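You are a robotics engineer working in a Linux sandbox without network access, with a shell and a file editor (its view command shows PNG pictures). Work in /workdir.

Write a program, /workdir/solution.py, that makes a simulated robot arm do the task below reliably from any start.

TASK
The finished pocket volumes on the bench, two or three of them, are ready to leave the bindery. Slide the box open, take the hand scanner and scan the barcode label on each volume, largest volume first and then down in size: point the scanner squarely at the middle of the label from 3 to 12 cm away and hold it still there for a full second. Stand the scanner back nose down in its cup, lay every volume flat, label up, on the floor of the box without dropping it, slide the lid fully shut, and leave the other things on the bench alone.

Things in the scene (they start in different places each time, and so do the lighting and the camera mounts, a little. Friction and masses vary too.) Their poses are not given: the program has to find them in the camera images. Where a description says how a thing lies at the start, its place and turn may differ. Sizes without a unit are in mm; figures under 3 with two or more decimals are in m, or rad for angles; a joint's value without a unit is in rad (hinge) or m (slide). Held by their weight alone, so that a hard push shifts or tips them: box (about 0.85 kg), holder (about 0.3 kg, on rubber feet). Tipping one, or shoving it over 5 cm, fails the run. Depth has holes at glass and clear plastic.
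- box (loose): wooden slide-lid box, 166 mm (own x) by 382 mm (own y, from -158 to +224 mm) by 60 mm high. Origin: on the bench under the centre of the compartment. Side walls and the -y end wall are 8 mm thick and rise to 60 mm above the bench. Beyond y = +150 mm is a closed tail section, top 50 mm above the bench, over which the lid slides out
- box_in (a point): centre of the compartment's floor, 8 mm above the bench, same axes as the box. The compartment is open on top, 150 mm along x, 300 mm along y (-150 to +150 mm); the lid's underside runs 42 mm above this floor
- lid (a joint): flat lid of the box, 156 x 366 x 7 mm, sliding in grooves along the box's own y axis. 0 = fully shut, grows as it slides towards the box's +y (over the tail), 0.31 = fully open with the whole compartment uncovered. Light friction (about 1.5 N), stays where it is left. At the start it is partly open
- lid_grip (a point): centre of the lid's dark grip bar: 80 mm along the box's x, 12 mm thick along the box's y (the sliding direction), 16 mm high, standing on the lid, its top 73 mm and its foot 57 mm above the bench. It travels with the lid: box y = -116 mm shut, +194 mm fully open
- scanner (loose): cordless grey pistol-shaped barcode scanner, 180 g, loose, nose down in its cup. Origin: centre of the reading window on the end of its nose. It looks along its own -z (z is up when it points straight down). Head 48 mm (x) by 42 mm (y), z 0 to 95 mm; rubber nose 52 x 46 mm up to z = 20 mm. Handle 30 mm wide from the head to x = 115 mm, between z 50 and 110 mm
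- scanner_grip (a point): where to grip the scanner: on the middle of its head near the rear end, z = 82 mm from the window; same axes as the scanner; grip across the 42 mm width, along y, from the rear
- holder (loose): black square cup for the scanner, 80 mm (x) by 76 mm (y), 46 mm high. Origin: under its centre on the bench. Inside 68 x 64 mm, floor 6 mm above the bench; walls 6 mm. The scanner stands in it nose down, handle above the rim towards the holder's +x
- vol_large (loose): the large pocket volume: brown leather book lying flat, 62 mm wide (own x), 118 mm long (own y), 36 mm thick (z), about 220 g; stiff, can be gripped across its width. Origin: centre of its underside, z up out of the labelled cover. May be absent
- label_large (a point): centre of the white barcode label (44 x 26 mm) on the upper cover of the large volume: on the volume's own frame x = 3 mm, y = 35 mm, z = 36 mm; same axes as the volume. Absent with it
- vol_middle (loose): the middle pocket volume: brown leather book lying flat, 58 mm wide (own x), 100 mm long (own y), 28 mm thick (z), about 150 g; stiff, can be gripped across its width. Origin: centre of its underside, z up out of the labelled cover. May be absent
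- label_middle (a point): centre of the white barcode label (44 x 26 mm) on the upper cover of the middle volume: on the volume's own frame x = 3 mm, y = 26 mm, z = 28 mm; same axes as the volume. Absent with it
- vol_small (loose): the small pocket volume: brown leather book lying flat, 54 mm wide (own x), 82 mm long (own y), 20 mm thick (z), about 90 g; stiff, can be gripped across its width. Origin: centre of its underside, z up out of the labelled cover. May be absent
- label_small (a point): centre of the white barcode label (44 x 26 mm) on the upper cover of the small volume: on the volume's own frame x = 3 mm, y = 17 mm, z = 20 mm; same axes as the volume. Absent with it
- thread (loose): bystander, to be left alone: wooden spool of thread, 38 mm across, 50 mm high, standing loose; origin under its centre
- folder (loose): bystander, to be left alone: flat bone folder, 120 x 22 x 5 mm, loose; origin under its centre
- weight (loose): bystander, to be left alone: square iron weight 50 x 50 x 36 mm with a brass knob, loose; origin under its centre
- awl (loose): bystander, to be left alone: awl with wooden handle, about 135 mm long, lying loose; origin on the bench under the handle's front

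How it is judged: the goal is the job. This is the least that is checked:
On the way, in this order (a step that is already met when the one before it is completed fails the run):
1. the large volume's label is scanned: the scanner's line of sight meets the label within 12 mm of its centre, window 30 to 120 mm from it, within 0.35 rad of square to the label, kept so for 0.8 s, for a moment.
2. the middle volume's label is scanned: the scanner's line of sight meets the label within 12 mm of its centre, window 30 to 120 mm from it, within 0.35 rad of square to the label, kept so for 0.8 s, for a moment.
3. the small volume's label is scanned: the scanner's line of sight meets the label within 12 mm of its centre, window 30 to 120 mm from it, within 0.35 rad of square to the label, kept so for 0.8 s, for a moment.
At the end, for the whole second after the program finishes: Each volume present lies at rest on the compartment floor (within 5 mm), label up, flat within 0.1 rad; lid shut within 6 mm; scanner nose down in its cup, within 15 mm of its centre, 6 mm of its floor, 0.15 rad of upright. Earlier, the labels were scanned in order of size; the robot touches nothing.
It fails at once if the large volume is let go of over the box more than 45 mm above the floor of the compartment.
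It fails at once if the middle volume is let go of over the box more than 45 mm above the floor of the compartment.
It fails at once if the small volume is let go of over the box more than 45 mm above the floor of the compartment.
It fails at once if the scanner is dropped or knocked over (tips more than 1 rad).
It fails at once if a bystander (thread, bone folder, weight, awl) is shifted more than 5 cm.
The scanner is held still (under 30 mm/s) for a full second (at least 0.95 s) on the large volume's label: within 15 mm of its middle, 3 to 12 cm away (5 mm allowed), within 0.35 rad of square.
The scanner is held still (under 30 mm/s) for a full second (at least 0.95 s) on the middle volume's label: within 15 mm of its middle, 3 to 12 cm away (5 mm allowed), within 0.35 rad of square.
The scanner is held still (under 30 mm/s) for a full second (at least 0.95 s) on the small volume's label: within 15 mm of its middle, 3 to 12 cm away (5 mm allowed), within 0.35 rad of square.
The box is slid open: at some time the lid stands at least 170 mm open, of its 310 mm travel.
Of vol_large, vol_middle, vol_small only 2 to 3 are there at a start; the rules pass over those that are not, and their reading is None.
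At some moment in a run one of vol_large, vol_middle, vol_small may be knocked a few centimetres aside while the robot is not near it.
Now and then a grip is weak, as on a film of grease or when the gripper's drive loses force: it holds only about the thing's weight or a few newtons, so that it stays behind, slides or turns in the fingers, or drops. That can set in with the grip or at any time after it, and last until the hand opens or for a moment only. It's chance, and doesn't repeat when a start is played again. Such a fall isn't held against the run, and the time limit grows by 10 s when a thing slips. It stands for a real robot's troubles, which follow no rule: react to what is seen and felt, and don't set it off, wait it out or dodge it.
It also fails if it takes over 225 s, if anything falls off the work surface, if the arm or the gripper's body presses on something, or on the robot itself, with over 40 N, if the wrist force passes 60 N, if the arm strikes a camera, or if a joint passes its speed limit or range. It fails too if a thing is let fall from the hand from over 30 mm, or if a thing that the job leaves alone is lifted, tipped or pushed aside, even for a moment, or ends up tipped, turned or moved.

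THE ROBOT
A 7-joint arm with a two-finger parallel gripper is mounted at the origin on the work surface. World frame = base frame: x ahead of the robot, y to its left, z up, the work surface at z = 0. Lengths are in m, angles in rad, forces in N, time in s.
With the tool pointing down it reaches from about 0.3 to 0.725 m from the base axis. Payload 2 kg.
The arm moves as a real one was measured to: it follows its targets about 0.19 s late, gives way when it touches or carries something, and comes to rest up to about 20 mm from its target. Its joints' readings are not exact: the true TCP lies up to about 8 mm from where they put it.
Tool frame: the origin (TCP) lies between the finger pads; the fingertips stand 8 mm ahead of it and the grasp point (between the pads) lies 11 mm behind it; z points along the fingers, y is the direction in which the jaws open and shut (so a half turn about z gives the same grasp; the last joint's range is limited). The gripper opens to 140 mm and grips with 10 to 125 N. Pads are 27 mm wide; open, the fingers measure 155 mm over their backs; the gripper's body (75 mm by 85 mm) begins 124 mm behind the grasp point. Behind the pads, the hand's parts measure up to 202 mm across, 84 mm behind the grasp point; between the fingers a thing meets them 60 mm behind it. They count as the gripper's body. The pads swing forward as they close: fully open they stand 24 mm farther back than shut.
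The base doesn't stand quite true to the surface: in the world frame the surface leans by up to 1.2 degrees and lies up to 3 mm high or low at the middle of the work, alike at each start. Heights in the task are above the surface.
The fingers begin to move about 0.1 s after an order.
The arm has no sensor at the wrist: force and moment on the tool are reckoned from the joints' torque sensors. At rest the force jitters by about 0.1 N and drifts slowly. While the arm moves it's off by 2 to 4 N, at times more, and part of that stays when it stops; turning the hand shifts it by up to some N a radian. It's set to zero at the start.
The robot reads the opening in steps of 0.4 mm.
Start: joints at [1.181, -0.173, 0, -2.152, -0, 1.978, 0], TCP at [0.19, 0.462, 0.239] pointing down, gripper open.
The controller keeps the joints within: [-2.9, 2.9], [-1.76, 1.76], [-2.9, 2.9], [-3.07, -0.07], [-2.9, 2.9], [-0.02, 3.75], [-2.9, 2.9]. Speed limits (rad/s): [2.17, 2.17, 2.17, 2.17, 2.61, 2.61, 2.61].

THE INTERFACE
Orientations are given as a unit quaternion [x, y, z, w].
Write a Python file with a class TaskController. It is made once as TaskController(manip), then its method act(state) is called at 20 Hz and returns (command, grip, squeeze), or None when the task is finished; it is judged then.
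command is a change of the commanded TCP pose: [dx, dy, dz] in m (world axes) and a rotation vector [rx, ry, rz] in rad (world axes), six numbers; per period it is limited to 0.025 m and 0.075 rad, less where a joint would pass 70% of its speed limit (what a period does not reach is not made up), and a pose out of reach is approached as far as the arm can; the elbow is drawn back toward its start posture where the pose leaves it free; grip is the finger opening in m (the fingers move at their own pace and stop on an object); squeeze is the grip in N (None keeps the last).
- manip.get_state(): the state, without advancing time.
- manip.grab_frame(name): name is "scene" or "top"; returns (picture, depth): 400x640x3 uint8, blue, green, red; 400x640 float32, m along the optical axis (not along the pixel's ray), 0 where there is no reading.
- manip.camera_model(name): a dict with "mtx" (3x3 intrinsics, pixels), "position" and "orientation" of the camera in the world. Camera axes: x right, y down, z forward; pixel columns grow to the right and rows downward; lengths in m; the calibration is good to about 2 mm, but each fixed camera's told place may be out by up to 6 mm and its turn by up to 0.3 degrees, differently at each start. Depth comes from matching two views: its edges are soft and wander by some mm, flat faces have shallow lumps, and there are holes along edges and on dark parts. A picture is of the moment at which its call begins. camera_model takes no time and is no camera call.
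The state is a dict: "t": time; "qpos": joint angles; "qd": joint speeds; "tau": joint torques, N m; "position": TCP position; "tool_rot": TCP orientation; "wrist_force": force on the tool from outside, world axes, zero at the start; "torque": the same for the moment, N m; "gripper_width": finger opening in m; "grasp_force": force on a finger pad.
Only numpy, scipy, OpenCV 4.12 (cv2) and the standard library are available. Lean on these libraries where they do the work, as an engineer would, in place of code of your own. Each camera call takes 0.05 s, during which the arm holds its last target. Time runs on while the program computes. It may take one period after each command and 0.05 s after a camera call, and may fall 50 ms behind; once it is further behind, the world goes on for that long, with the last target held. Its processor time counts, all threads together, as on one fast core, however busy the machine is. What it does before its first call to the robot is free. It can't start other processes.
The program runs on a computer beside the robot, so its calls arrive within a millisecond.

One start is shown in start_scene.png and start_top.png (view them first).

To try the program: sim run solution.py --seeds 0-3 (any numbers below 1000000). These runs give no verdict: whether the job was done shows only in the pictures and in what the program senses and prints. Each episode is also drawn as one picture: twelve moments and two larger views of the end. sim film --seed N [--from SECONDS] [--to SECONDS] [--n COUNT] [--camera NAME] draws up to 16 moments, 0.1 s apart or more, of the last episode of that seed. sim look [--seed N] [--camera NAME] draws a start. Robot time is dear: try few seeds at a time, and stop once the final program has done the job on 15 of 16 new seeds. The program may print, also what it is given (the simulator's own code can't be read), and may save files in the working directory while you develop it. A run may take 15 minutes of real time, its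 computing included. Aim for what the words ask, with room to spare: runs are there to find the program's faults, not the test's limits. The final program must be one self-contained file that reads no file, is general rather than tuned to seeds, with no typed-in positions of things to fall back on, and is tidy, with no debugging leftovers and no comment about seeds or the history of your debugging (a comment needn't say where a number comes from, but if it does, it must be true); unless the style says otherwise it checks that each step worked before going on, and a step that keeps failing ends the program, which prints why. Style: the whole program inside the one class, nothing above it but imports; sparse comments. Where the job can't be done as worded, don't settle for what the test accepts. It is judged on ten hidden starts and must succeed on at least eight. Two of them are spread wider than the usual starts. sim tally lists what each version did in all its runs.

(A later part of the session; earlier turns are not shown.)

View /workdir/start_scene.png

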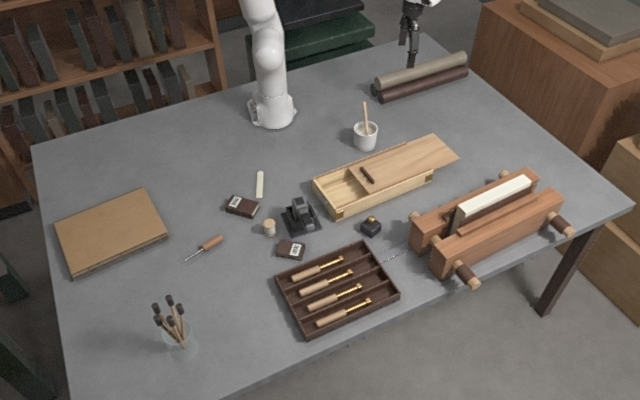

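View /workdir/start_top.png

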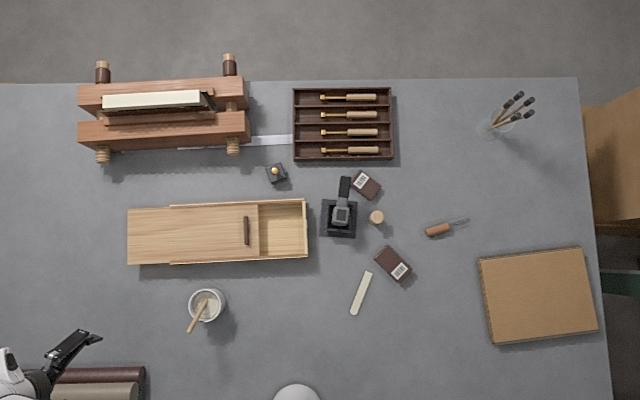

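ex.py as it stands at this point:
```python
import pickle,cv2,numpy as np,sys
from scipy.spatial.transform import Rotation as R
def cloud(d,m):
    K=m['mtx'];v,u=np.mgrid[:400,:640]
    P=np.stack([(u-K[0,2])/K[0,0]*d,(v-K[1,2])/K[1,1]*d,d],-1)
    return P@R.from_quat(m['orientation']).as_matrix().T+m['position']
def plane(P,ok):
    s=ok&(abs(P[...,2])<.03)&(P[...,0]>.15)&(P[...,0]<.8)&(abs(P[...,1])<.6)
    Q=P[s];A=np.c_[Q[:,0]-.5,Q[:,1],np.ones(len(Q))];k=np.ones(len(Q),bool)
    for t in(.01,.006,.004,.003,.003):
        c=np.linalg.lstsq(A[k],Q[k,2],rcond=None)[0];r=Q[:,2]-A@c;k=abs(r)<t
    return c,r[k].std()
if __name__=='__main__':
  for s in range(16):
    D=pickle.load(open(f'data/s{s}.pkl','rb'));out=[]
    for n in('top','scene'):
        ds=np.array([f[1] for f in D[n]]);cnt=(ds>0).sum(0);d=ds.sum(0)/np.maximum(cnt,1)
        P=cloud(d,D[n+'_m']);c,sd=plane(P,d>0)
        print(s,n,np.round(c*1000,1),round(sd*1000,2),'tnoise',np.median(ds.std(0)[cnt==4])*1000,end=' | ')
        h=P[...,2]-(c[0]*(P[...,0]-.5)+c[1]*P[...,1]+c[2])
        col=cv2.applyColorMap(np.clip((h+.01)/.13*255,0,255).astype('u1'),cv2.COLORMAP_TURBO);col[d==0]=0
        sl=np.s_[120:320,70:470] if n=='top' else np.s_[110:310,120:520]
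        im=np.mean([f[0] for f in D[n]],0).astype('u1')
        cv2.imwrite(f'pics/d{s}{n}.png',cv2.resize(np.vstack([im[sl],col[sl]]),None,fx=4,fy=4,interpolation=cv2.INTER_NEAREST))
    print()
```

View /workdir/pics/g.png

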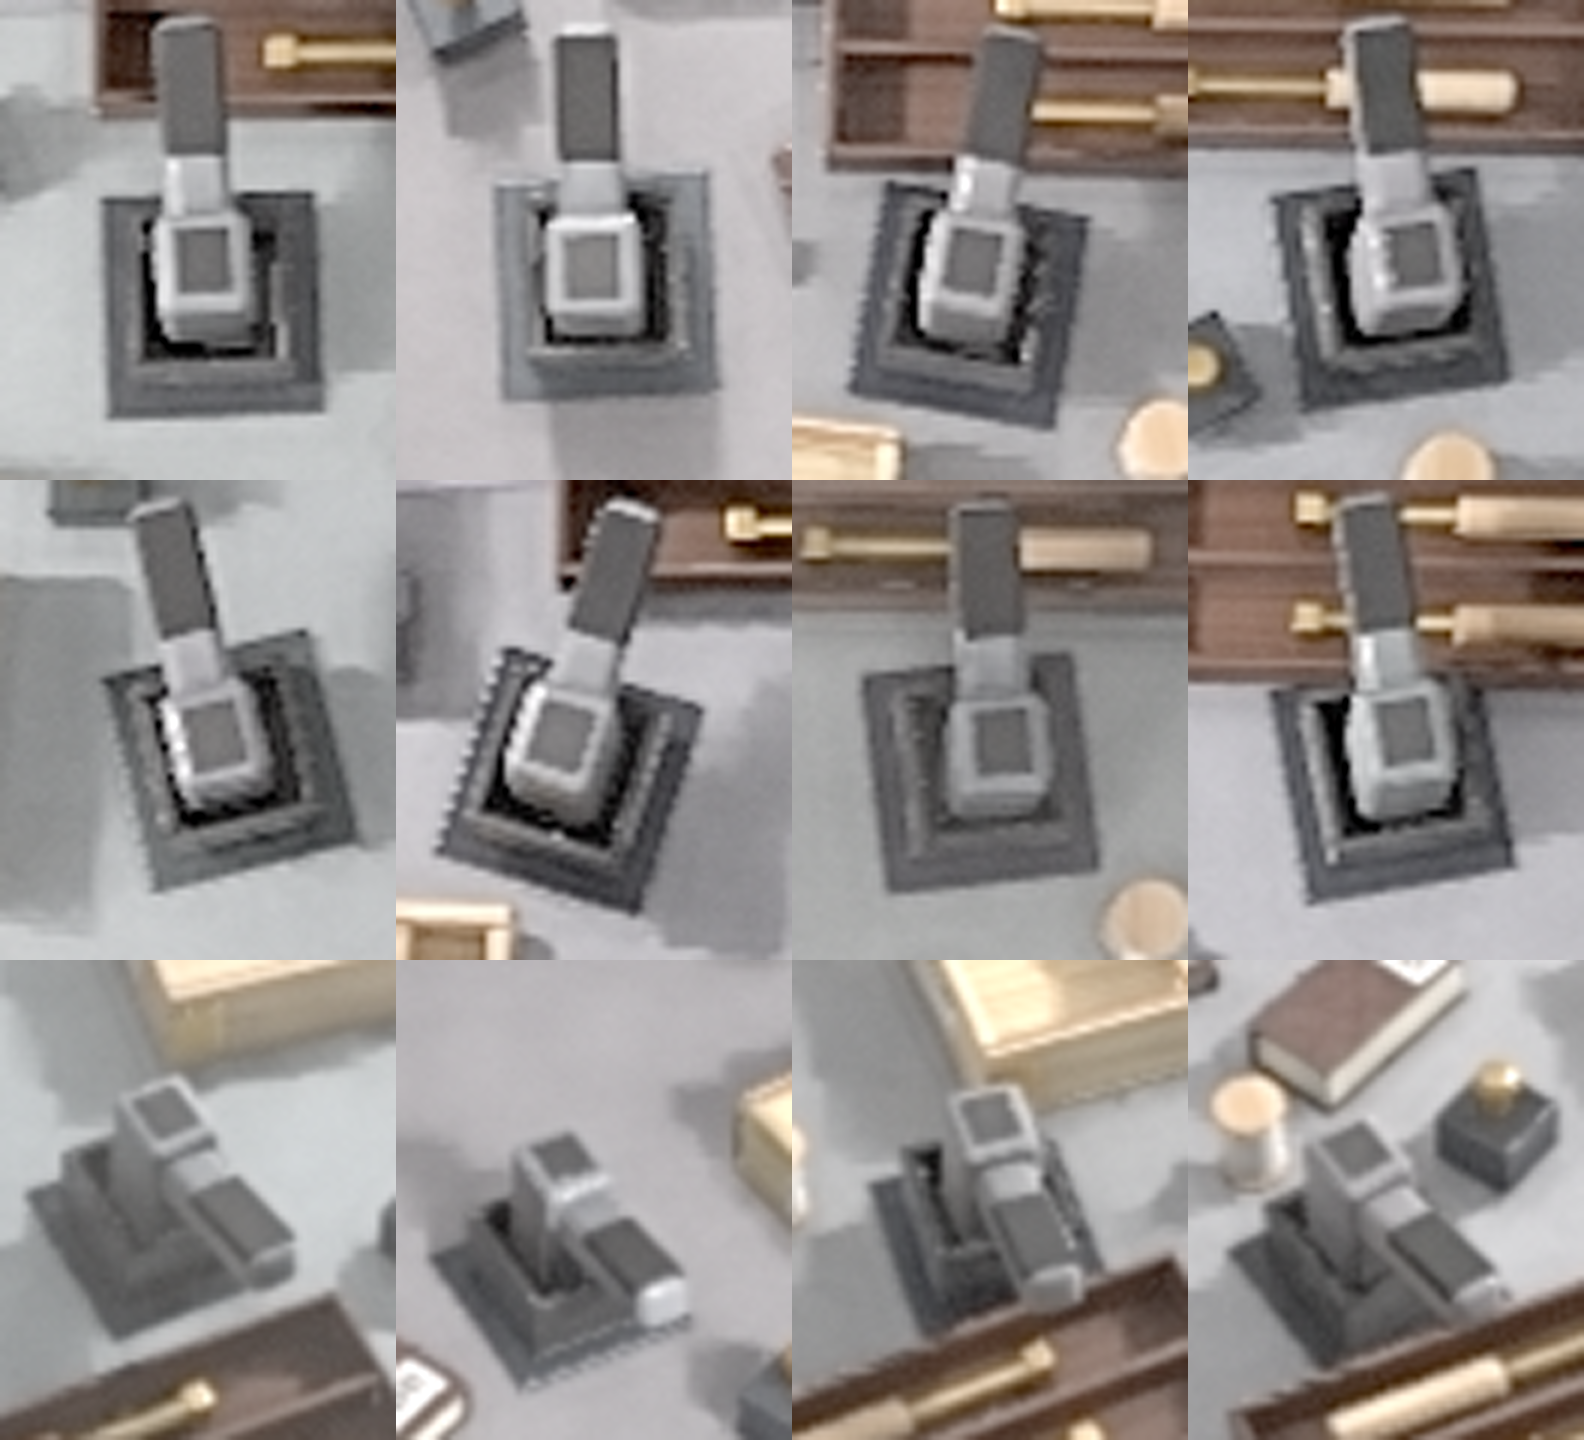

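```bash
cd /workdir; cat > ex3.py <<'E'
from ex import *
rows=[]
for s in (0,1,6,8,11,13):
    D=pickle.load(open(f'data/s{s}.pkl','rb'))
    im=np.mean([f[0] for f in D['top']],0)
    L=np.log(im+8);L-=np.median(L[150:350,100:560].reshape(-1,3),0)
    sl=np.s_[130:310,170:480]
    ch=[(L.mean(2)+1.3)/2,(L[...,2]-L[...,1])/.5,(L[...,1]-L[...,0])/.5]
    rows.append(np.hstack([im[sl].astype('u1')]+[cv2.applyColorMap((c[sl].clip(0,1)*255).astype('u1'),cv2.COLORMAP_TURBO) for c in ch]))
cv2.imwrite('pics/g.png',cv2.resize(np.vstack(rows),None,fx=1.5,fy=1.5))
E
python3 ex3.py
```

View /workdir/pics/g.png

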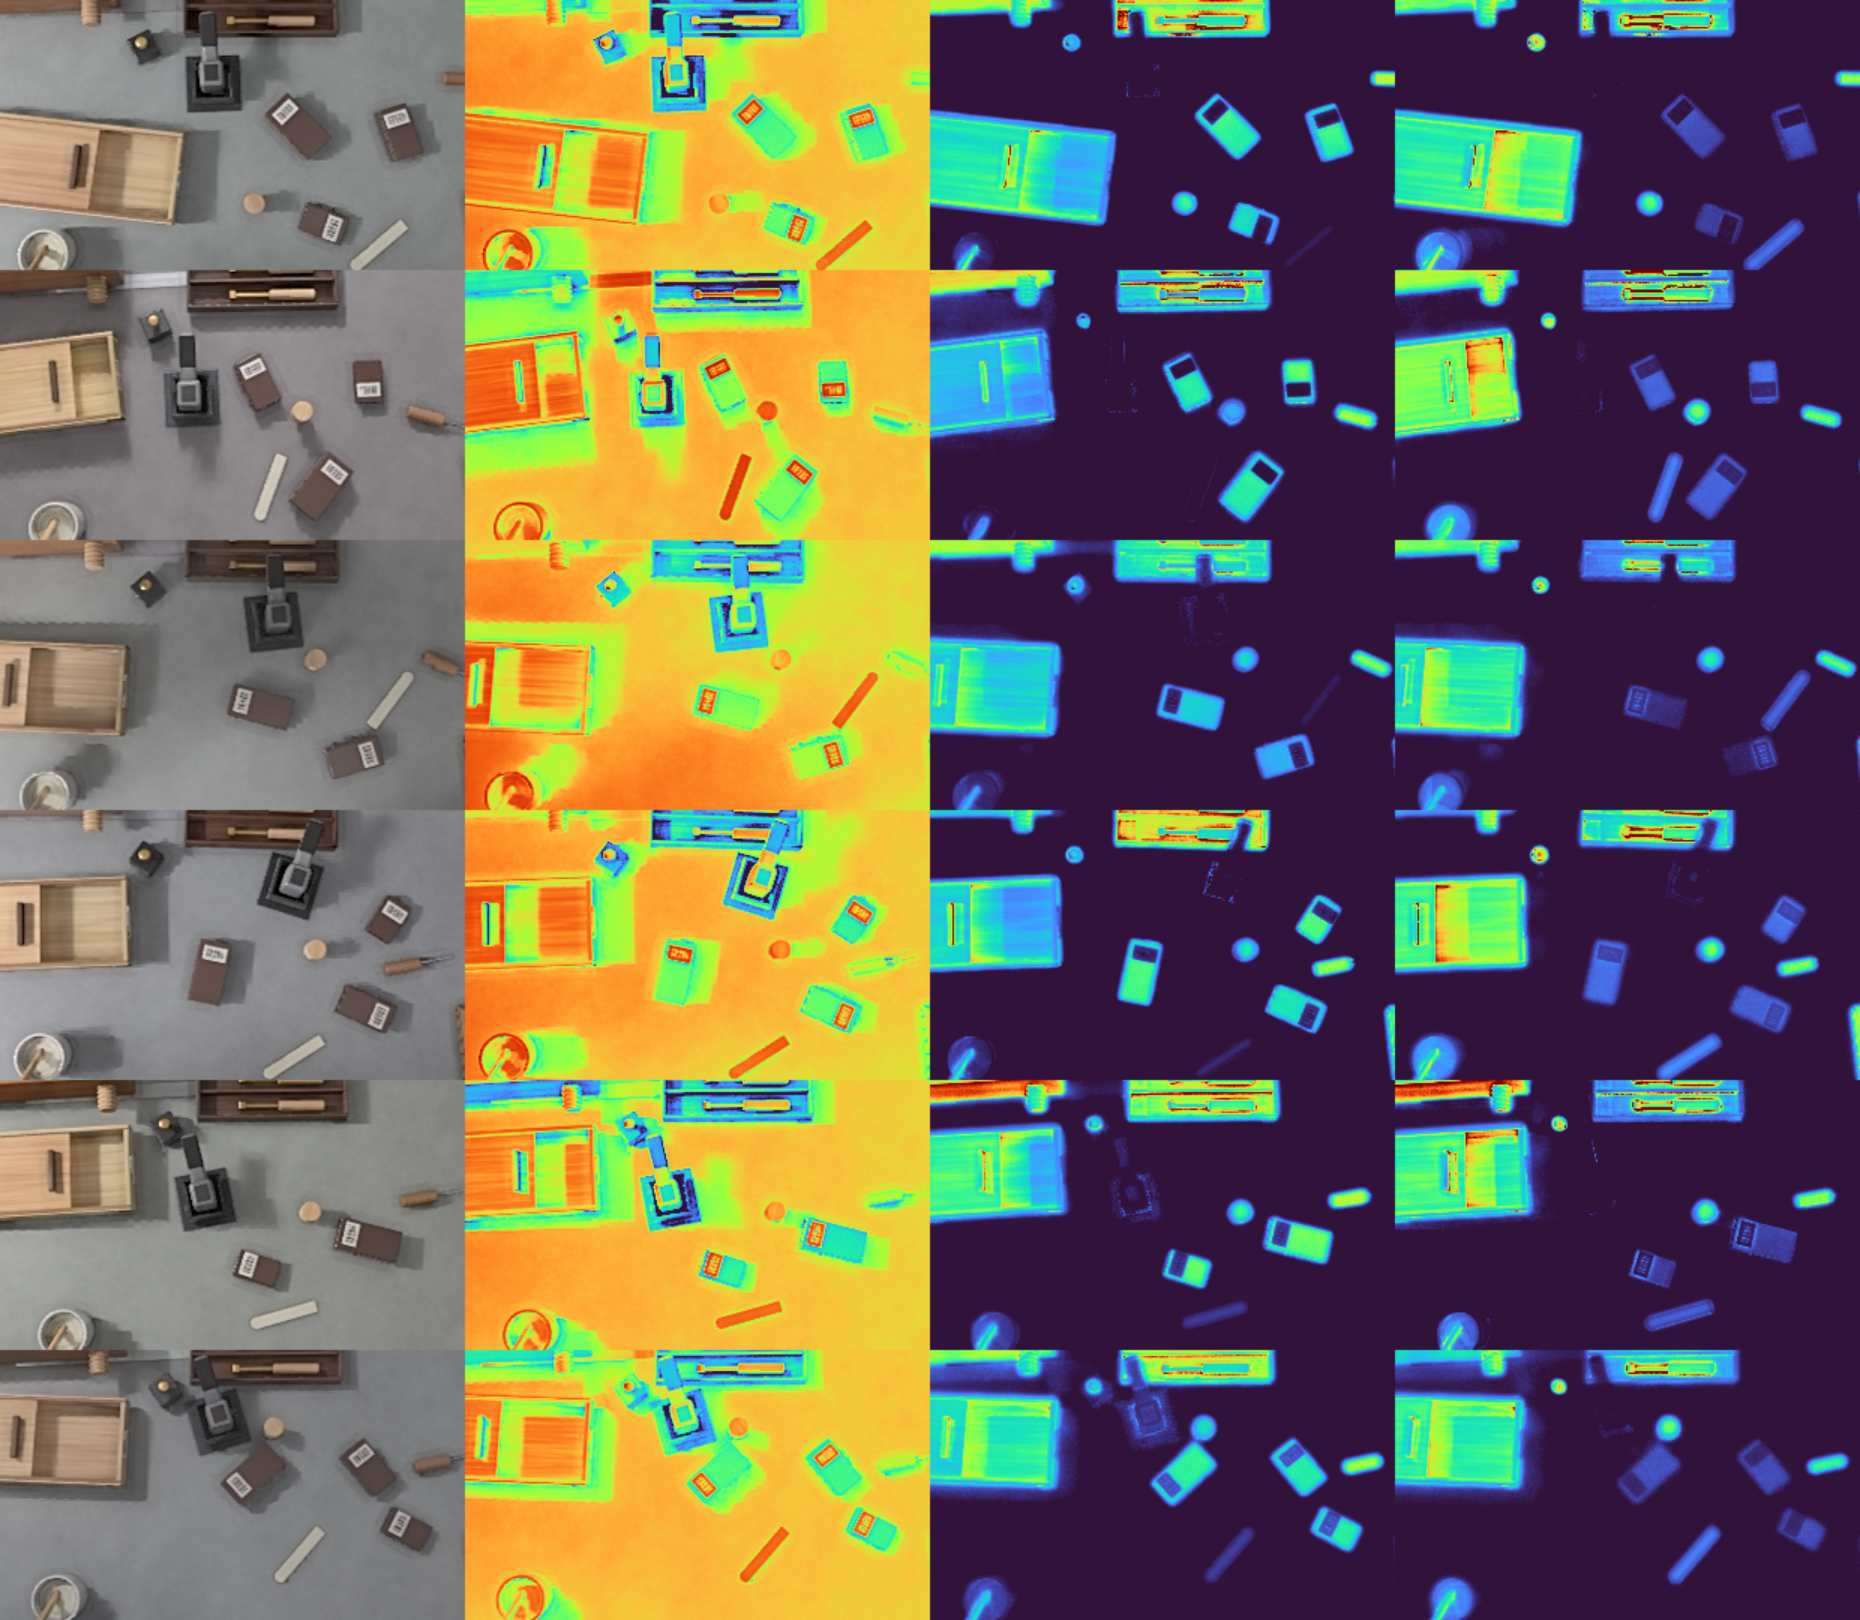

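```bash
cd /workdir; cat > p_head.py <<'E'
from itertools import product
from types import SimpleNamespace

import cv2
import numpy as np
from scipy import ndimage
from scipy.optimize import differential_evolution
from scipy.spatial.transform import Rotation


class TaskController:
    """Opens the box, scans the volumes, packs them and shuts the lid.

    Poses are 4x4 matrices in the bench frame: the world frame, levelled to the bench as the top
    camera sees it. The hand's pose is the TCP's, turned so that z points up out of the fingers.
    Steps are generators that yield one command per period.
    """

    VOLUMES = {"large": (0.062, 0.118, 0.036), "middle": (0.058, 0.100, 0.028),
               "small": (0.054, 0.082, 0.020)}
    LABELS = {"large": (0.003, 0.035, 0.036), "middle": (0.003, 0.026, 0.028),
              "small": (0.003, 0.017, 0.020)}
    BOX_FLOOR = 0.008
    CUP_FLOOR = 0.006
    BAR_SHUT = -0.116

    # Blocks are (centre, size), each in its thing's own frame.
    BOX_RIM = ((0, 0.033, 0.060), (0.166, 0.382, 0))
    BAR = ((0, 0, 0.065), (0.080, 0.012, 0.016))
    CUP_FOOT = ((0, 0, 0.003), (0.104, 0.100, 0.006))
    HEAD = ((0, 0, 0.0475), (0.048, 0.042, 0.095))
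    NOSE = ((0, 0, 0.010), (0.052, 0.046, 0.020))
    HANDLE = ((0.070, 0, 0.080), (0.090, 0.030, 0.038))
    PANEL = ((0, 0, 0.096), (0.032, 0.026, 0))
    SLEEVE = ((0.079, 0, 0.100), (0.062, 0.030, 0))
    FINGERTIPS = ((0, 0, 0.012), (0.027, 0.015, 0.040))

E
cat > p_see.py <<'E'
    # Geometry

    @staticmethod
    def _pose(xyz=(0, 0, 0), yaw=0.0, pitch=0.0, roll=0.0):
        pose = np.eye(4)
        pose[:3, :3] = Rotation.from_euler("ZYX", [yaw, pitch, roll]).as_matrix()
        pose[:3, 3] = xyz
        return pose

    @staticmethod
    def _from_quat(xyz, quat):
        pose = np.eye(4)
        pose[:3, :3] = Rotation.from_quat(quat).as_matrix()
        pose[:3, 3] = xyz
        return pose

    @staticmethod
    def _apply(pose, points):
        return np.asarray(points) @ pose[..., :3, :3].swapaxes(-1, -2) + pose[..., None, :3, 3]

    @staticmethod
    def _gap(start, goal):
        turn = Rotation.from_matrix(goal[:3, :3] @ start[:3, :3].T)
        return np.r_[goal[:3, 3] - start[:3, 3], turn.as_rotvec()]

    @staticmethod
    def _stepped(pose, step):
        pose = pose.copy()
        pose[:3, :3] = Rotation.from_rotvec(step[3:]).as_matrix() @ pose[:3, :3]
        pose[:3, 3] += step[:3]
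        return pose

    @staticmethod
    def _at_height(pose, z):
        pose = pose.copy()
        pose[2, 3] = z
        return pose

    @staticmethod
    def _yaw(pose):
        return np.arctan2(-pose[0, 1], pose[1, 1])

    @staticmethod
    def _tilt(pose):
        return np.arccos(np.clip(pose[2, 2], -1, 1))

    @staticmethod
    def _wrap(angle):
        return (angle + np.pi) % (2 * np.pi) - np.pi

    @staticmethod
    def _distance(points, block):
        """Signed distance of points from a block."""
        over = np.abs(points - block[0]) - np.divide(block[1], 2)
        return np.linalg.norm(np.maximum(over, 0), axis=-1) + np.minimum(over.max(-1), 0)

    # Cameras

    def _setup_camera(self, name):
        """Levels the camera to the bench and returns the world frame's pose in the bench frame."""
        model = self.manip.camera_model(name)
        rows, cols = np.mgrid[:400, :640]
        rays = np.dstack([cols, rows, np.ones_like(rows)]) @ np.linalg.inv(model["mtx"]).T
        camera = self.cameras[name] = SimpleNamespace(
            mtx=model["mtx"], rays=rays.astype(np.float32), grey=np.ones(3, np.float32),
            pose=self._from_quat(model["position"], model["orientation"]))
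        view = self._view(name)
        points, colours = view.xyz[::3, ::3], view.colour[::3, ::3]
        near = (np.abs(points[..., 2]) < 0.03) & self._in_reach(points)
        points, colours = points[near], colours[near]
        design = np.c_[points[:, :2], np.ones(len(points))]
        flat = np.ones(len(points), bool)
        for band in (0.010, 0.006, 0.004, 0.004, 0.004):
            plane = np.linalg.lstsq(design[flat], points[flat, 2], rcond=None)[0]
            flat = np.abs(design @ plane - points[:, 2]) < band
        level = self._pose((0, 0, -plane[2]), pitch=plane[0], roll=-plane[1])
        camera.pose = level @ camera.pose
        camera.grey = np.median(colours[flat], axis=0)
        return level

    @staticmethod
    def _in_reach(points):
        radius = np.hypot(points[..., 0], points[..., 1])
        return (radius > 0.2) & (radius < 0.85) & (points[..., 0] > 0)

    def _view(self, name, frames=3):
        """Averaged frames: colours relative to the bench's, and a point (or NaN) per pixel."""
        camera = self.cameras[name]
        pictures, depths = zip(*(self.manip.grab_frame(name) for _ in range(frames)))
        colour = np.mean(pictures, axis=0, dtype=np.float32) / camera.grey
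        count = np.count_nonzero(depths, axis=0).astype(np.float32)
        depth = np.sum(depths, axis=0) / np.where(count > 0, count, np.nan)
        xyz = cv2.transform(camera.rays * depth[..., None], camera.pose[:3])
        blue, green, red = cv2.split(colour)
        light = (blue + green + red) / 3
        return SimpleNamespace(
            camera=camera, colour=colour, xyz=xyz, height=xyz[..., 2], light=light,
            dark=-0.7 * np.log(light + 0.1), wood=red - 0.7 * blue, red=3 * (red - green),
            yellow=(green - blue) / (light + 0.1),
            leather=(red - 1.8 * green + 0.8 * blue) / (light + 0.1))

    def _project(self, camera, points):
        seen = self._apply(np.linalg.inv(camera.pose), points) @ camera.mtx.T
        return seen[..., :2] / seen[..., 2:]

    def _sample(self, view, image, points):
        pixels = self._project(view.camera, points)
        return ndimage.map_coordinates(image, [pixels[..., 1], pixels[..., 0]], order=1, mode="nearest")

    @staticmethod
    def _blobs(mask, least):
        count, labels, stats, _ = cv2.connectedComponentsWithStats(mask.astype(np.uint8))
        return [labels == i for i in range(1, count) if stats[i, cv2.CC_STAT_AREA] >= least]

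    # Model fitting

    @staticmethod
    def _outline(block, eye):
        """Points on a block's silhouette as seen from eye, and their outward normals."""
        centre, half = np.array(block[0]), np.divide(block[1], 2)
        points, normals = [], []
        for axis, side_a, side_b in product(range(3), (-1, 1), (-1, 1)):
            along, a, b = np.roll(np.eye(3), -axis, axis=0) * [[1], [side_a], [side_b]]
            middle = centre + (a + b) * half
            sight = eye - middle
            if half[axis] == 0 or (sight @ a > 0) == (sight @ b > 0):
                continue
            normal = np.cross(along, sight)
            normal *= np.sign(normal @ (a + b)) / np.linalg.norm(normal)
            for share in np.linspace(-0.85, 0.85, int(np.clip(half[axis] / 0.0015, 2, 40))):
                points.append(middle + share * half * along)
                normals.append(normal)
        return np.array(points), np.array(normals)

    def _edges(self, view, pose, parts, reach=0.0025):
        """Scores poses near pose by how far each (block, image) drops across the block's outline."""
        eye = (np.linalg.inv(pose) @ view.camera.pose)[:3, 3]
        outlines = [(image, *self._outline(block, eye)) for block, image in parts]

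        def score(poses):
            drops = [self._sample(view, image, self._apply(poses, points - reach * normals))
                     - self._sample(view, image, self._apply(poses, points + reach * normals))
                     for image, points, normals in outlines]
            return np.tanh(1.5 * np.concatenate(drops, axis=-1)).mean(-1)
        return score

    def _surface(self, points, blocks):
        """Scores poses by the share of the points that lie on the blocks."""
        points = points[::len(points) // 200 + 1]

        def score(poses):
            local = self._apply(np.linalg.inv(poses), points)
            miss = np.min([self._distance(local, block) for block in blocks], axis=0)
            return (1 / (1 + (miss / 0.007) ** 2)).mean(-1)
        return score

    @staticmethod
    def _fit(scores, pose, shift, turn=(0, 0, 0), pivot=(0, 0, 0), rounds=25):
        """The best pose, and its score, within +-shift and +-turn of pose in its own axes."""
        span = np.r_[shift, turn]
        free = span > 0

        def poses(values):
            steps = np.zeros((len(values), 6))
            steps[:, free] = values
            moves = np.tile(np.eye(4), (len(values), 1, 1))
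            moves[:, :3, :3] = Rotation.from_rotvec(steps[:, 3:]).as_matrix()
            moves[:, :3, 3] = steps[:, :3] + pivot - moves[:, :3, :3] @ pivot
            return pose @ moves

        def cost(values):
            trial = poses(values.T)
            return -sum(score(trial) for score in scores) / len(scores)

        best = differential_evolution(
            cost, np.c_[-span, span][free], x0=np.zeros(free.sum()), popsize=14, maxiter=rounds,
            tol=0.002, recombination=0.9, polish=False, vectorized=True, updating="deferred", rng=0)
        return poses(best.x[None])[0], -best.fun

    # Finding things

    def _find_box(self, view):
        wood = (view.yellow > 0.1) & (np.abs(view.height - 0.058) < 0.02)
        best, best_score = None, 0.15
        for blob in self._blobs(ndimage.binary_opening(wood, np.ones((7, 7))), 3000):
            centre, size, angle = cv2.minAreaRect(view.xyz[blob][:, :2].copy())
            if abs(min(size) - 0.166) > 0.03 or abs(max(size) - 0.38) > 0.07:
                continue
            yaw = np.radians(angle) + (np.pi / 2 if size[0] > size[1] else 0)
            for turn in (0, np.pi):
                lid = self._pose((*centre, 0), yaw + turn)
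                bar, score = self._find_bar(view, lid, -0.18, -0.12)
                if score > best_score:
                    best, best_score = lid @ self._pose((0, bar, 0)), score
        if best is None:
            raise RuntimeError("the box was not found")
        walls = self._apply(np.linalg.inv(best), view.xyz[(view.yellow > 0.1) & (view.height > 0.035)])
        walls = walls[(np.abs(walls[:, 0]) < 0.09) & (walls[:, 1] < 0) & (walls[:, 1] > -0.37)]
        along = np.sort(-walls[:, 1])
        end = along[np.argmax(np.diff(along, append=np.inf) > 0.006)]
        return self._refit_box(view, best @ self._pose((0, 0.158 - end, 0)))

    def _refit_box(self, view, box):
        for reach, shift in ((0.008, 0.02), (0.0025, 0.005)):
            rim = self._edges(view, box, [(self.BOX_RIM, view.wood)], reach)
            box, score = self._fit([rim], box, (shift, shift, 0), (0, 0, 4 * shift))
        if score < 0.1:
            raise RuntimeError("the box's rim cannot be made out")
        return box

    def _find_bar(self, view, box, low=-0.125, high=0.2):
        """The grip bar's y in the box's frame, and its score."""
        places = np.arange(low, high, 0.0005)
        poses = np.tile(box, (len(places), 1, 1))
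        poses[:, :3, 3] += np.outer(places, box[:3, 1])
        plain = -0.5 * np.log(np.maximum(view.wood, 0) + 0.05)
        best = len(places) // 2
        for _ in range(2):
            scores = self._edges(view, poses[best], [(self.BAR, plain), (self.BAR, view.dark)])(poses)
            tops = self._sample(view, view.height, self._apply(poses, [(0, 0, 0.073)]))[:, 0]
            best = np.argmax(np.where(tops < 0.055, -1, scores))
        return places[best], scores[best]

    def _volume_edges(self, view, name, pose, reach=0.0025):
        width, length, thickness = self.VOLUMES[name]
        cover = ((0, 0, thickness), (width, length, 0))
        label = (self.LABELS[name], (0.044, 0.026, 0))
        return self._edges(view, pose, [(cover, view.red), (label, view.light)], reach)

    def _find_volumes(self, view):
        """Poses by name of the volumes that lie label up."""
        leather = (view.leather > 0.04) & (view.light < 0.95) & (view.yellow < 0.16)
        leather &= (view.height > 0.012) & (view.height < 0.11) & self._in_reach(view.xyz)
        leather = ndimage.binary_opening(leather, np.ones((3, 3)))
        matches = []
        for core in self._blobs(ndimage.binary_erosion(leather, iterations=4), 12):
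            points = view.xyz[core]
            if len(points) < 1000:
                matches += [(*self._match_volume(view, leather, name, points), name) for name in self.VOLUMES]
        found = {}
        for score, pose, name in sorted(matches, key=lambda match: -match[0]):
            apart = all(np.linalg.norm((pose - other)[:2, 3]) > 0.04 for other in found.values())
            if score > 0.25 and apart and name not in found:
                found[name] = pose
        self._trace("volumes", matches)
        return found

    def _match_volume(self, view, leather, name, points):
        """Fits one size of volume to a patch of bare cover; returns its score and pose."""
        width, length, thickness = self.VOLUMES[name]
        centre = np.median(points, axis=0) - (0, 0, thickness)
        bare = list(product(np.linspace(-0.4, 0.4, 5) * width,
                            np.linspace(0.005, length - 0.043, 6) - length / 2, [thickness]))
        label = np.add(self.LABELS[name], list(product(np.linspace(-0.019, 0.019, 5), (-0.01, 0, 0.01), [0])))
        level = np.abs(view.height - centre[2] - thickness) < 0.012
        paper = (level & (view.leather < 0.06) & (view.yellow < 0.16) & ~leather).astype(np.float32)
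        leather = leather.astype(np.float32)

        def filled(poses):
            return (self._sample(view, leather, self._apply(poses, bare)).mean(-1)
                    * self._sample(view, paper, self._apply(poses, label)).mean(-1))

        pose = self._pose(centre + (0, 0.0185, 0))
        pose, score = self._fit([filled, self._volume_edges(view, name, pose, 0.005)], pose,
                                (0.012, 0.012, 0), (0, 0, np.pi), (0, -0.0185, 0), rounds=12)
        if score < 0.3:
            return 0, pose
        pose, score = self._fit([self._volume_edges(view, name, pose)], pose,
                                (0.006, 0.008, 0), (0, 0, 0.15), rounds=15)
        return score * min(1, filled(pose) + 0.2) - 20 * max(0, -0.005 - pose[2, 3]), pose

    def _scanner_points(self, view):
        grey = (np.abs(view.yellow) < 0.12) & (view.leather < 0.08)
        return grey & (view.height > 0.075) & (view.height < 0.135) & self._in_reach(view.xyz)

    def _find_scanner(self, view):
        """The scanner's pose if it stands nose down, else None."""
        best, best_score = None, 0.12
        for blob in self._blobs(ndimage.binary_closing(self._scanner_points(view)), 250):
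            points = view.xyz[blob & (view.height > 0.075)]
            centre, size, angle = cv2.minAreaRect(points[:, :2].copy())
            if not (0.025 < min(size) < 0.08 and 0.1 < max(size) < 0.18):
                continue
            yaw = np.radians(angle) + (0 if size[0] > size[1] else np.pi / 2)
            for turn in (0, np.pi):
                pose = self._pose((*centre, self.CUP_FLOOR), yaw + turn) @ self._pose((-0.045, 0, 0))
                marks = self._edges(view, pose, [(self.PANEL, view.dark), (self.PANEL, view.dark), (self.SLEEVE, view.dark)])
                pose, score = self._fit([marks], pose, (0.015, 0.01, 0), (0, 0, 0.2), (0.045, 0, 0))
                self._trace("scanner", score)
                if score > best_score:
                    best, best_score = pose, score
        return best

    def _find_cup(self, view, near):
        near = self._pose((*near[:2, 3], 0), self._yaw(near))
        foot = self._edges(view, near, [(self.CUP_FOOT, view.dark)])
        return self._fit([foot], near, (0.012, 0.012, 0), (0, 0, 0.2))[0]

    def _align_scene_camera(self, view):
        """Turns the scene camera until it sees the volumes where the top camera does."""
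        camera = view.camera
        middle = np.mean([pose[:3, 3] for pose in self.volumes.values()], axis=0)
        for reach, shift in ((0.005, 0.03), (0.0025, 0.004)):
            scores = [lambda moves, pose=pose, edges=self._volume_edges(view, name, pose, reach):
                      edges(moves @ pose) for name, pose in self.volumes.items()]
            move, score = self._fit(scores, np.eye(4), (shift, shift, 0))
            camera.pose = np.linalg.inv(move) @ camera.pose
            self._trace("align", move[:3, 3], score)

E
cat > off.py <<'E'
import pickle,time,sys,cv2,numpy as np
np.set_printoptions(precision=1,suppress=True,linewidth=200)
exec(open('p_head.py').read()+open('p_see.py').read())
class M:
    def __init__(s,D): s.D=D;s.i=0
    def camera_model(s,n): return s.D[n+'_m']
    def grab_frame(s,n): s.i+=1; return s.D[n][s.i%4]
def draw(c,v,im,pose,blocks,k=3):
    for b in blocks:
        p,_=c._outline(b,(np.linalg.inv(pose)@v.camera.pose)[:3,3])
        for q in c._project(v.camera,c._apply(pose,p)): cv2.circle(im,tuple(np.round((q+.5)*k-.5).astype(int)),1,(0,255,0),-1)
def tr(*a):
    if a[0]=='volumes': print('  vol',[(n[0],round(float(s),2)) for s,p,n in a[1]])
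    else: print('  ',a[0],*[x*1e3 if isinstance(x,np.ndarray) else round(x,2) for x in a[1:]],end='')
if __name__=='__main__':
  ims=[]
  for s in range(16):
    c=TaskController();c.manip=M(pickle.load(open(f'data/s{s}.pkl','rb')));c.cameras={};c._trace=tr;print('\nseed',s)
    t=time.process_time()
    c._setup_camera('top');c._setup_camera('scene');v=c._view('top');w=c._view('scene');t1=time.process_time()
    box=c._find_box(v);bar,bs=c._find_bar(v,box);t2=time.process_time();c.volumes=c._find_volumes(v);t3=time.process_time();sc=c._find_scanner(v);cup=c._find_cup(v,sc);c._align_scene_camera(w)
    print('\n   times',np.diff([t,t1,t2,t3,time.process_time()])*1e3,'bar %.1f %.2f'%(bar*1e3,bs),'scanner in cup',(np.linalg.inv(cup)@sc)[:2,3]*1e3,round(c._yaw(np.linalg.inv(cup)@sc),3),'cup',cup[:2,3]*1e3,'box',box[:2,3]*1e3)
    print('   scene: box',(c._refit_box(w,box)-box)[:2,3]*1e3,'bar %.1f'%((c._find_bar(w,box)[0]-bar)*1e3),[(n,round(p[2,3]*1e3),c._gap(p,c._fit([c._volume_edges(w,n,p)],p,(.01,.01,0),(0,0,.2))[0])[[0,1,5]]*1e3) for n,p in c.volumes.items()])
    im=cv2.resize(c.manip.D['top'][0][0],None,fx=3,fy=3,interpolation=cv2.INTER_CUBIC)
    draw(c,v,im,box,[c.BOX_RIM]);draw(c,v,im,box@c._pose((0,bar,0)),[c.BAR]);draw(c,v,im,sc,[c.PANEL,c.SLEEVE]);draw(c,v,im,cup,[c.CUP_FOOT])
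    for n,p in c.volumes.items(): a,b,h=c.VOLUMES[n];draw(c,v,im,p,[((0,0,h),(a,b,0)),(c.LABELS[n],(.044,.026,0))])
    ims.append(im[380:920,450:1430])
  for k in range(2): cv2.imwrite(f'pics/m{k}.png',np.vstack([np.hstack(ims[k*8+i*2:k*8+i*2+2]) for i in range(4)]))
E
OMP_NUM_THREADS=1 OPENBLAS_NUM_THREADS=1 python3 off.py
```

```text

seed 0
  vol [('l', 0.39), ('m', 0.37), ('s', 0.37), ('l', 0.29), ('m', 0.39), ('s', 0.37), ('l', 0.0), ('m', 0.15), ('s', 0.39), ('l', 0.0), ('m', 0.0), ('s', 0.0)]
   scanner 0.41   scanner 0.16   align [-14.2   2.6   0. ] 0.38   align [-0.4  0.   0. ] 0.29
   times [ 55.5  78.  349.3 122.1] bar 28.0 0.34 scanner in cup [2.2 3.1] -0.018 cup [621.7 -56.8] box [455.9 165.6]
   scene: box [-0.3  2.8] bar 1.5 [('large', 1, array([0.4, 0.6, 8.8])), ('small', -1, array([ -2.8,   0.7, -19.3])), ('middle', 1, array([ 0.8, -1.1,  6.3]))]

seed 1
  vol [('l', 0.0), ('m', 0.25), ('s', 0.41), ('l', 0.24), ('m', 0.4), ('s', 0.37), ('l', 0.39), ('m', 0.37), ('s', 0.36), ('l', 0.0), ('m', 0.0), ('s', 0.0)]
   scanner 0.29   scanner 0.54   align [  4.7 -10.4   0. ] 0.41   align [-0. -0.  0.] 0.33
   times [ 51.1  80.  345.4 115.6] bar -42.0 0.38 scanner in cup [0.5 4.7] 0.011 cup [525.8  -2.8] box [554.4 296.2]
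   scene: box [13.2  3.1] bar 3.0 [('small', 0, array([ 0.8, -1.6, -1.5])), ('middle', -2, array([ 0. ,  0.9, 20.4])), ('large', 0, array([ -0.9,   0.5, -14.9]))]

seed 2
  vol [('l', 0.37), ('m', 0.35), ('s', 0.34), ('l', 0.28), ('m', 0.4), ('s', 0.37), ('l', 0.0), ('m', 0.25), ('s', 0.4), ('l', 0.0), ('m', 0.0), ('s', 0.0)]
   scanner 0.17   scanner 0.41   align [-12.6   8.7   0. ] 0.4   align [-0.3  0.1  0. ] 0.31
   times [ 77.7  76.4 362.1 110.7] bar -2.5 0.32 scanner in cup [-0.3  1.6] -0.019 cup [647.7 -74.9] box [509. 124.]
   scene: box [1.1 1.4] bar 0.5 [('small', 0, array([ -0.4,   0.2, -12.6])), ('middle', -1, array([-0.3, -0.2, 25.4])), ('large', 1, array([ 1.2, -0.1,  5.3]))]

seed 3
  vol [('l', 0.0), ('m', 0.0), ('s', 0.0), ('l', 0.0), ('m', 0.0), ('s', 0.0), ('l', 0.0), ('m', 0.0), ('s', 0.0), ('l', 0.25), ('m', 0.37), ('s', 0.36), ('l', 0.37), ('m', 0.35), ('s', 0.35), ('l', -0.09), ('m', 0.14), ('s', 0.36), ('l', 0.0), ('m', 0.0), ('s', 0.0), ('l', 0.0), ('m', 0.0), ('s', 0.0)]
   scanner 0.47   scanner 0.25   align [1.7 1.9 0. ] 0.39   align [-0.5  0.   0. ] 0.3
   times [ 32.4  87.2 574.1 107. ] bar -75.0 0.28 scanner in cup [-3.5  1.1] -0.013 cup [ 641.6 -201.2] box [565.6 186.6]
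   scene: box [ 1. -1.] bar -1.0 [('middle', -1, array([  1.2,   0.5, -15.1])), ('large', 0, array([ 1. , -0.6, 19.2])), ('small', -2, array([-0.9, -0.1,  8. ]))]

seed 4
  vol [('l', 0.0), ('m', 0.0), ('s', 0.0), ('l', 0.0), ('m', 0.0), ('s', 0.0), ('l', 0.21), ('m', 0.37), ('s', 0.36), ('l', 0.0), ('m', 0.12), ('s', 0.4), ('l', 0.0), ('m', 0.0), ('s', 0.0)]
   scanner 0.53   scanner 0.26   align [-5.3 -3.6  0. ] 0.39   align [-0.6 -0.1  0. ] 0.31
   times [ 31.2  77.  383.   95.7] bar -0.5 0.28 scanner in cup [3.1 4.5] -0.028 cup [533.9 -16.9] box [560.3 271.4]
   scene: box [ 0.7 -3.8] bar -6.5 [('small', -4, array([-0.2, -0.1,  8.5])), ('middle', -3, array([ 0.3,  0.3, -9.5]))]

seed 5
  vol [('l', 0.19), ('m', 0.4), ('s', 0.38), ('l', 0.37), ('m', 0.35), ('s', 0.35), ('l', -0.08), ('m', 0.15), ('s', 0.4)]
   scanner 0.2   scanner 0.4   align [-3.6 -5.5  0. ] 0.38   align [-0.3 -0.2  0. ] 0.3
   times [ 40.2  80.9 310.8 111.4] bar -78.0 0.32 scanner in cup [2.1 2. ] -0.035 cup [614.4  -6.9] box [470.9 181.5]
   scene: box [ 1.6 -0.5] bar -1.5 [('small', -1, array([-0.5, -0.5, 28.1])), ('middle', -3, array([-1. ,  0.8, 35.5])), ('large', -1, array([ 2.8, -0.5,  7.2]))]

seed 6
  vol [('l', 0.34), ('m', 0.33), ('s', 0.33), ('l', 0.26), ('m', 0.34), ('s', 0.34), ('l', 0.0), ('m', 0.0), ('s', 0.0)]
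   scanner 0.39   scanner 0.18   align [7.6 0.3 0. ] 0.36   align [-0.  -0.2  0. ] 0.28
   times [ 78.4  84.9 267.8 105.3] bar 52.5 0.29 scanner in cup [-0.3 -3.7] -0.067 cup [ 625.5 -173.4] box [493.7 268.2]
   scene: box [-1.7 -2. ] bar -11.5 [('middle', 2, array([1. , 0.5, 1.4])), ('large', 0, array([-1.3, -0.2,  3.9]))]

seed 7
  vol [('l', 0.0), ('m', 0.0), ('s', 0.0), ('l', 0.37), ('m', 0.35), ('s', 0.35), ('l', 0.27), ('m', 0.39), ('s', 0.37), ('l', -0.05), ('m', 0.2), ('s', 0.39), ('l', 0.0), ('m', 0.0), ('s', 0.0)]
   scanner 0.43   scanner 0.18   align [-1.2  5.9  0. ] 0.36   align [-0.1 -0.2  0. ] 0.29
   times [ 33.2  82.6 447.7 111.5] bar -44.0 0.39 scanner in cup [ 1.2 -0.4] -0.047 cup [ 662.7 -136.6] box [505.4 328. ]
   scene: box [ 5.2 -3.6] bar -7.0 [('middle', 0, array([  1.7,  -2.2, -16.1])), ('small', -1, array([ -0.5,   0.8, -10.6])), ('large', 0, array([-0.1,  0.7, -3.8]))]

seed 8
  vol [('l', 0.0), ('m', 0.0), ('s', 0.0), ('l', 0.0), ('m', 0.0), ('s', 0.0), ('l', -0.04), ('m', 0.23), ('s', 0.41), ('l', 0.4), ('m', 0.38), ('s', 0.36), ('l', 0.23), ('m', 0.37), ('s', 0.36), ('l', 0.0), ('m', 0.0), ('s', 0.0)]
   scanner 0.15   scanner 0.45   align [14.6 -0.9  0. ] 0.39   align [-0.4 -0.1  0. ] 0.3
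   times [ 63.6  84.9 529.4 114.3] bar 36.0 0.42 scanner in cup [-1.  -1.6] -0.04 cup [ 634.5 -216.2] box [541.4 252. ]
   scene: box [ 1.1 -2.4] bar -6.5 [('small', -1, array([ -0.3,   0.9, -10. ])), ('large', 0, array([ 0.4, -1.6, -1. ])), ('middle', -1, array([0.3, 0.2, 0.7]))]

seed 9
  vol [('l', 0.0), ('m', 0.17), ('s', 0.39), ('l', 0.22), ('m', 0.39), ('s', 0.37)]
   scanner 0.25   scanner 0.52   align [-8.9  2.5  0. ] 0.4   align [ 1.  -0.1  0. ] 0.32
   times [ 46.3  84.8 192.  102.6] bar -75.0 0.37 scanner in cup [-0.9  0.7] -0.039 cup [ 596.4 -129.5] box [557.8 261.8]
   scene: box [ 2.8 -1.1] bar -2.5 [('small', -1, array([  0.6,  -0.1, -13. ])), ('middle', -2, array([ -0.8,  -0.7, -17.3]))]

seed 10
  vol [('l', 0.0), ('m', 0.0), ('s', 0.0), ('l', 0.0), ('m', 0.0), ('s', 0.0), ('l', 0.36), ('m', 0.34), ('s', 0.34), ('l', 0.21), ('m', 0.36), ('s', 0.34), ('l', -0.04), ('m', 0.21), ('s', 0.37), ('l', 0.0), ('m', 0.0), ('s', 0.0)]
   scanner 0.27   scanner 0.53   align [3.4 8.5 0. ] 0.36   align [-0.4 -0.2  0. ] 0.28
   times [ 82.7  77.5 508.8 115.3] bar -14.5 0.28 scanner in cup [4.8 3.8] -0.04 cup [560.4 -67.5] box [492.5 189.1]
   scene: box [ 2.6 -0.1] bar -1.0 [('small', 0, array([ 0.5, -0.1,  0.1])), ('middle', -1, array([-0.8,  0.8, -3. ])), ('large', -1, array([ 0.7, -0.4, 17.8]))]

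seed 11
  vol [('l', 0.37), ('m', 0.35), ('s', 0.35), ('l', 0.0), ('m', 0.2), ('s', 0.4)]
   scanner 0.5   scanner 0.29   align [ 0.6 -4.6  0. ] 0.41   align [-0.6 -0.1  0. ] 0.32
   times [ 32.3  71.  191.2 100.3] bar -21.5 0.31 scanner in cup [2.3 1. ] 0.048 cup [543. -17.] box [594.8 284. ]
   scene: box [ 1.9 -0.6] bar 8.0 [('small', -1, array([-0.2, -0.1, 22.9])), ('large', 0, array([ 0.8, -0. , 15.7]))]

seed 12
  vol [('l', 0.39), ('m', 0.36), ('s', 0.36), ('l', 0.0), ('m', 0.16), ('s', 0.41), ('l', 0.28), ('m', 0.4), ('s', 0.37), ('l', 0.0), ('m', 0.0), ('s', 0.0), ('l', 0.0), ('m', 0.0), ('s', 0.0)]
   scanner 0.34   scanner 0.18   align [11.3 -4.3  0. ] 0.38   align [-1.7 -0.5  0. ] 0.29
   times [ 34.7  89.2 422.9 107.2] bar -37.0 0.32 scanner in cup [ 3. -2.] -0.054 cup [626.2 -45. ] box [468.3 267.4]
   scene: box [13.9 -4.7] bar -7.0 [('small', -1, array([-0.4,  0.5,  9.6])), ('middle', -1, array([  1.6,   1.2, -46.2])), ('large', 0, array([ 0.9, -1.7, -4.9]))]

seed 13
  vol [('l', 0.0), ('m', 0.0), ('s', 0.0), ('l', 0.0), ('m', 0.0), ('s', 0.0), ('l', 0.36), ('m', 0.35), ('s', 0.35), ('l', 0.24), ('m', 0.37), ('s', 0.36), ('l', -0.08), ('m', 0.14), ('s', 0.35)]
   scanner 0.33   scanner 0.11   align [-4.9 -4.4  0. ] 0.38   align [-0.5  0.3  0. ] 0.3
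   times [ 81.1  83.7 449.7 114.6] bar 43.0 0.28 scanner in cup [-0.1 -0.9] 0.013 cup [639.7 -51.7] box [605.4 286.6]
   scene: box [ 5.3 -1. ] bar -3.0 [('middle', 0, array([ 1.1, -1.2, 29.4])), ('large', -2, array([ -0.7,   0.2, -13.3])), ('small', 0, array([-0.1, -0.1,  0.4]))]

seed 14
  vol [('l', 0.0), ('m', 0.0), ('s', 0.0), ('l', 0.28), ('m', 0.37), ('s', 0.35), ('l', 0.38), ('m', 0.36), ('s', 0.36), ('l', -0.04), ('m', 0.19), ('s', 0.39)]
   scanner 0.15   scanner 0.41   align [-1.5  0.6  0. ] 0.32   align [-0.2 -0.3  0. ] 0.26
   times [ 34.7  84.2 380.9 112.8] bar 3.5 0.36 scanner in cup [-0.6  2.9] -0.013 cup [635.1 -82. ] box [482.2 269.5]
Traceback (most recent call last):
  File "/workdir/off.py", line 23, in <module>
    print('   scene: box',(c._refit_box(w,box)-box)[:2,3]*1e3,'bar %.1f'%((c._find_bar(w,box)[0]-bar)*1e3),[(n,round(p[2,3]*1e3),c._gap(p,c._fit([c._volume_edges(w,n,p)],p,(.01,.01,0),(0,0,.2))[0])[[0,1,5]]*1e3) for n,p in c.volumes.items()])
                           ~~~~~~~~~~~~^^^^^^^
  File "<string>", line 245, in _refit_box
RuntimeError: the box's rim cannot be made out
```

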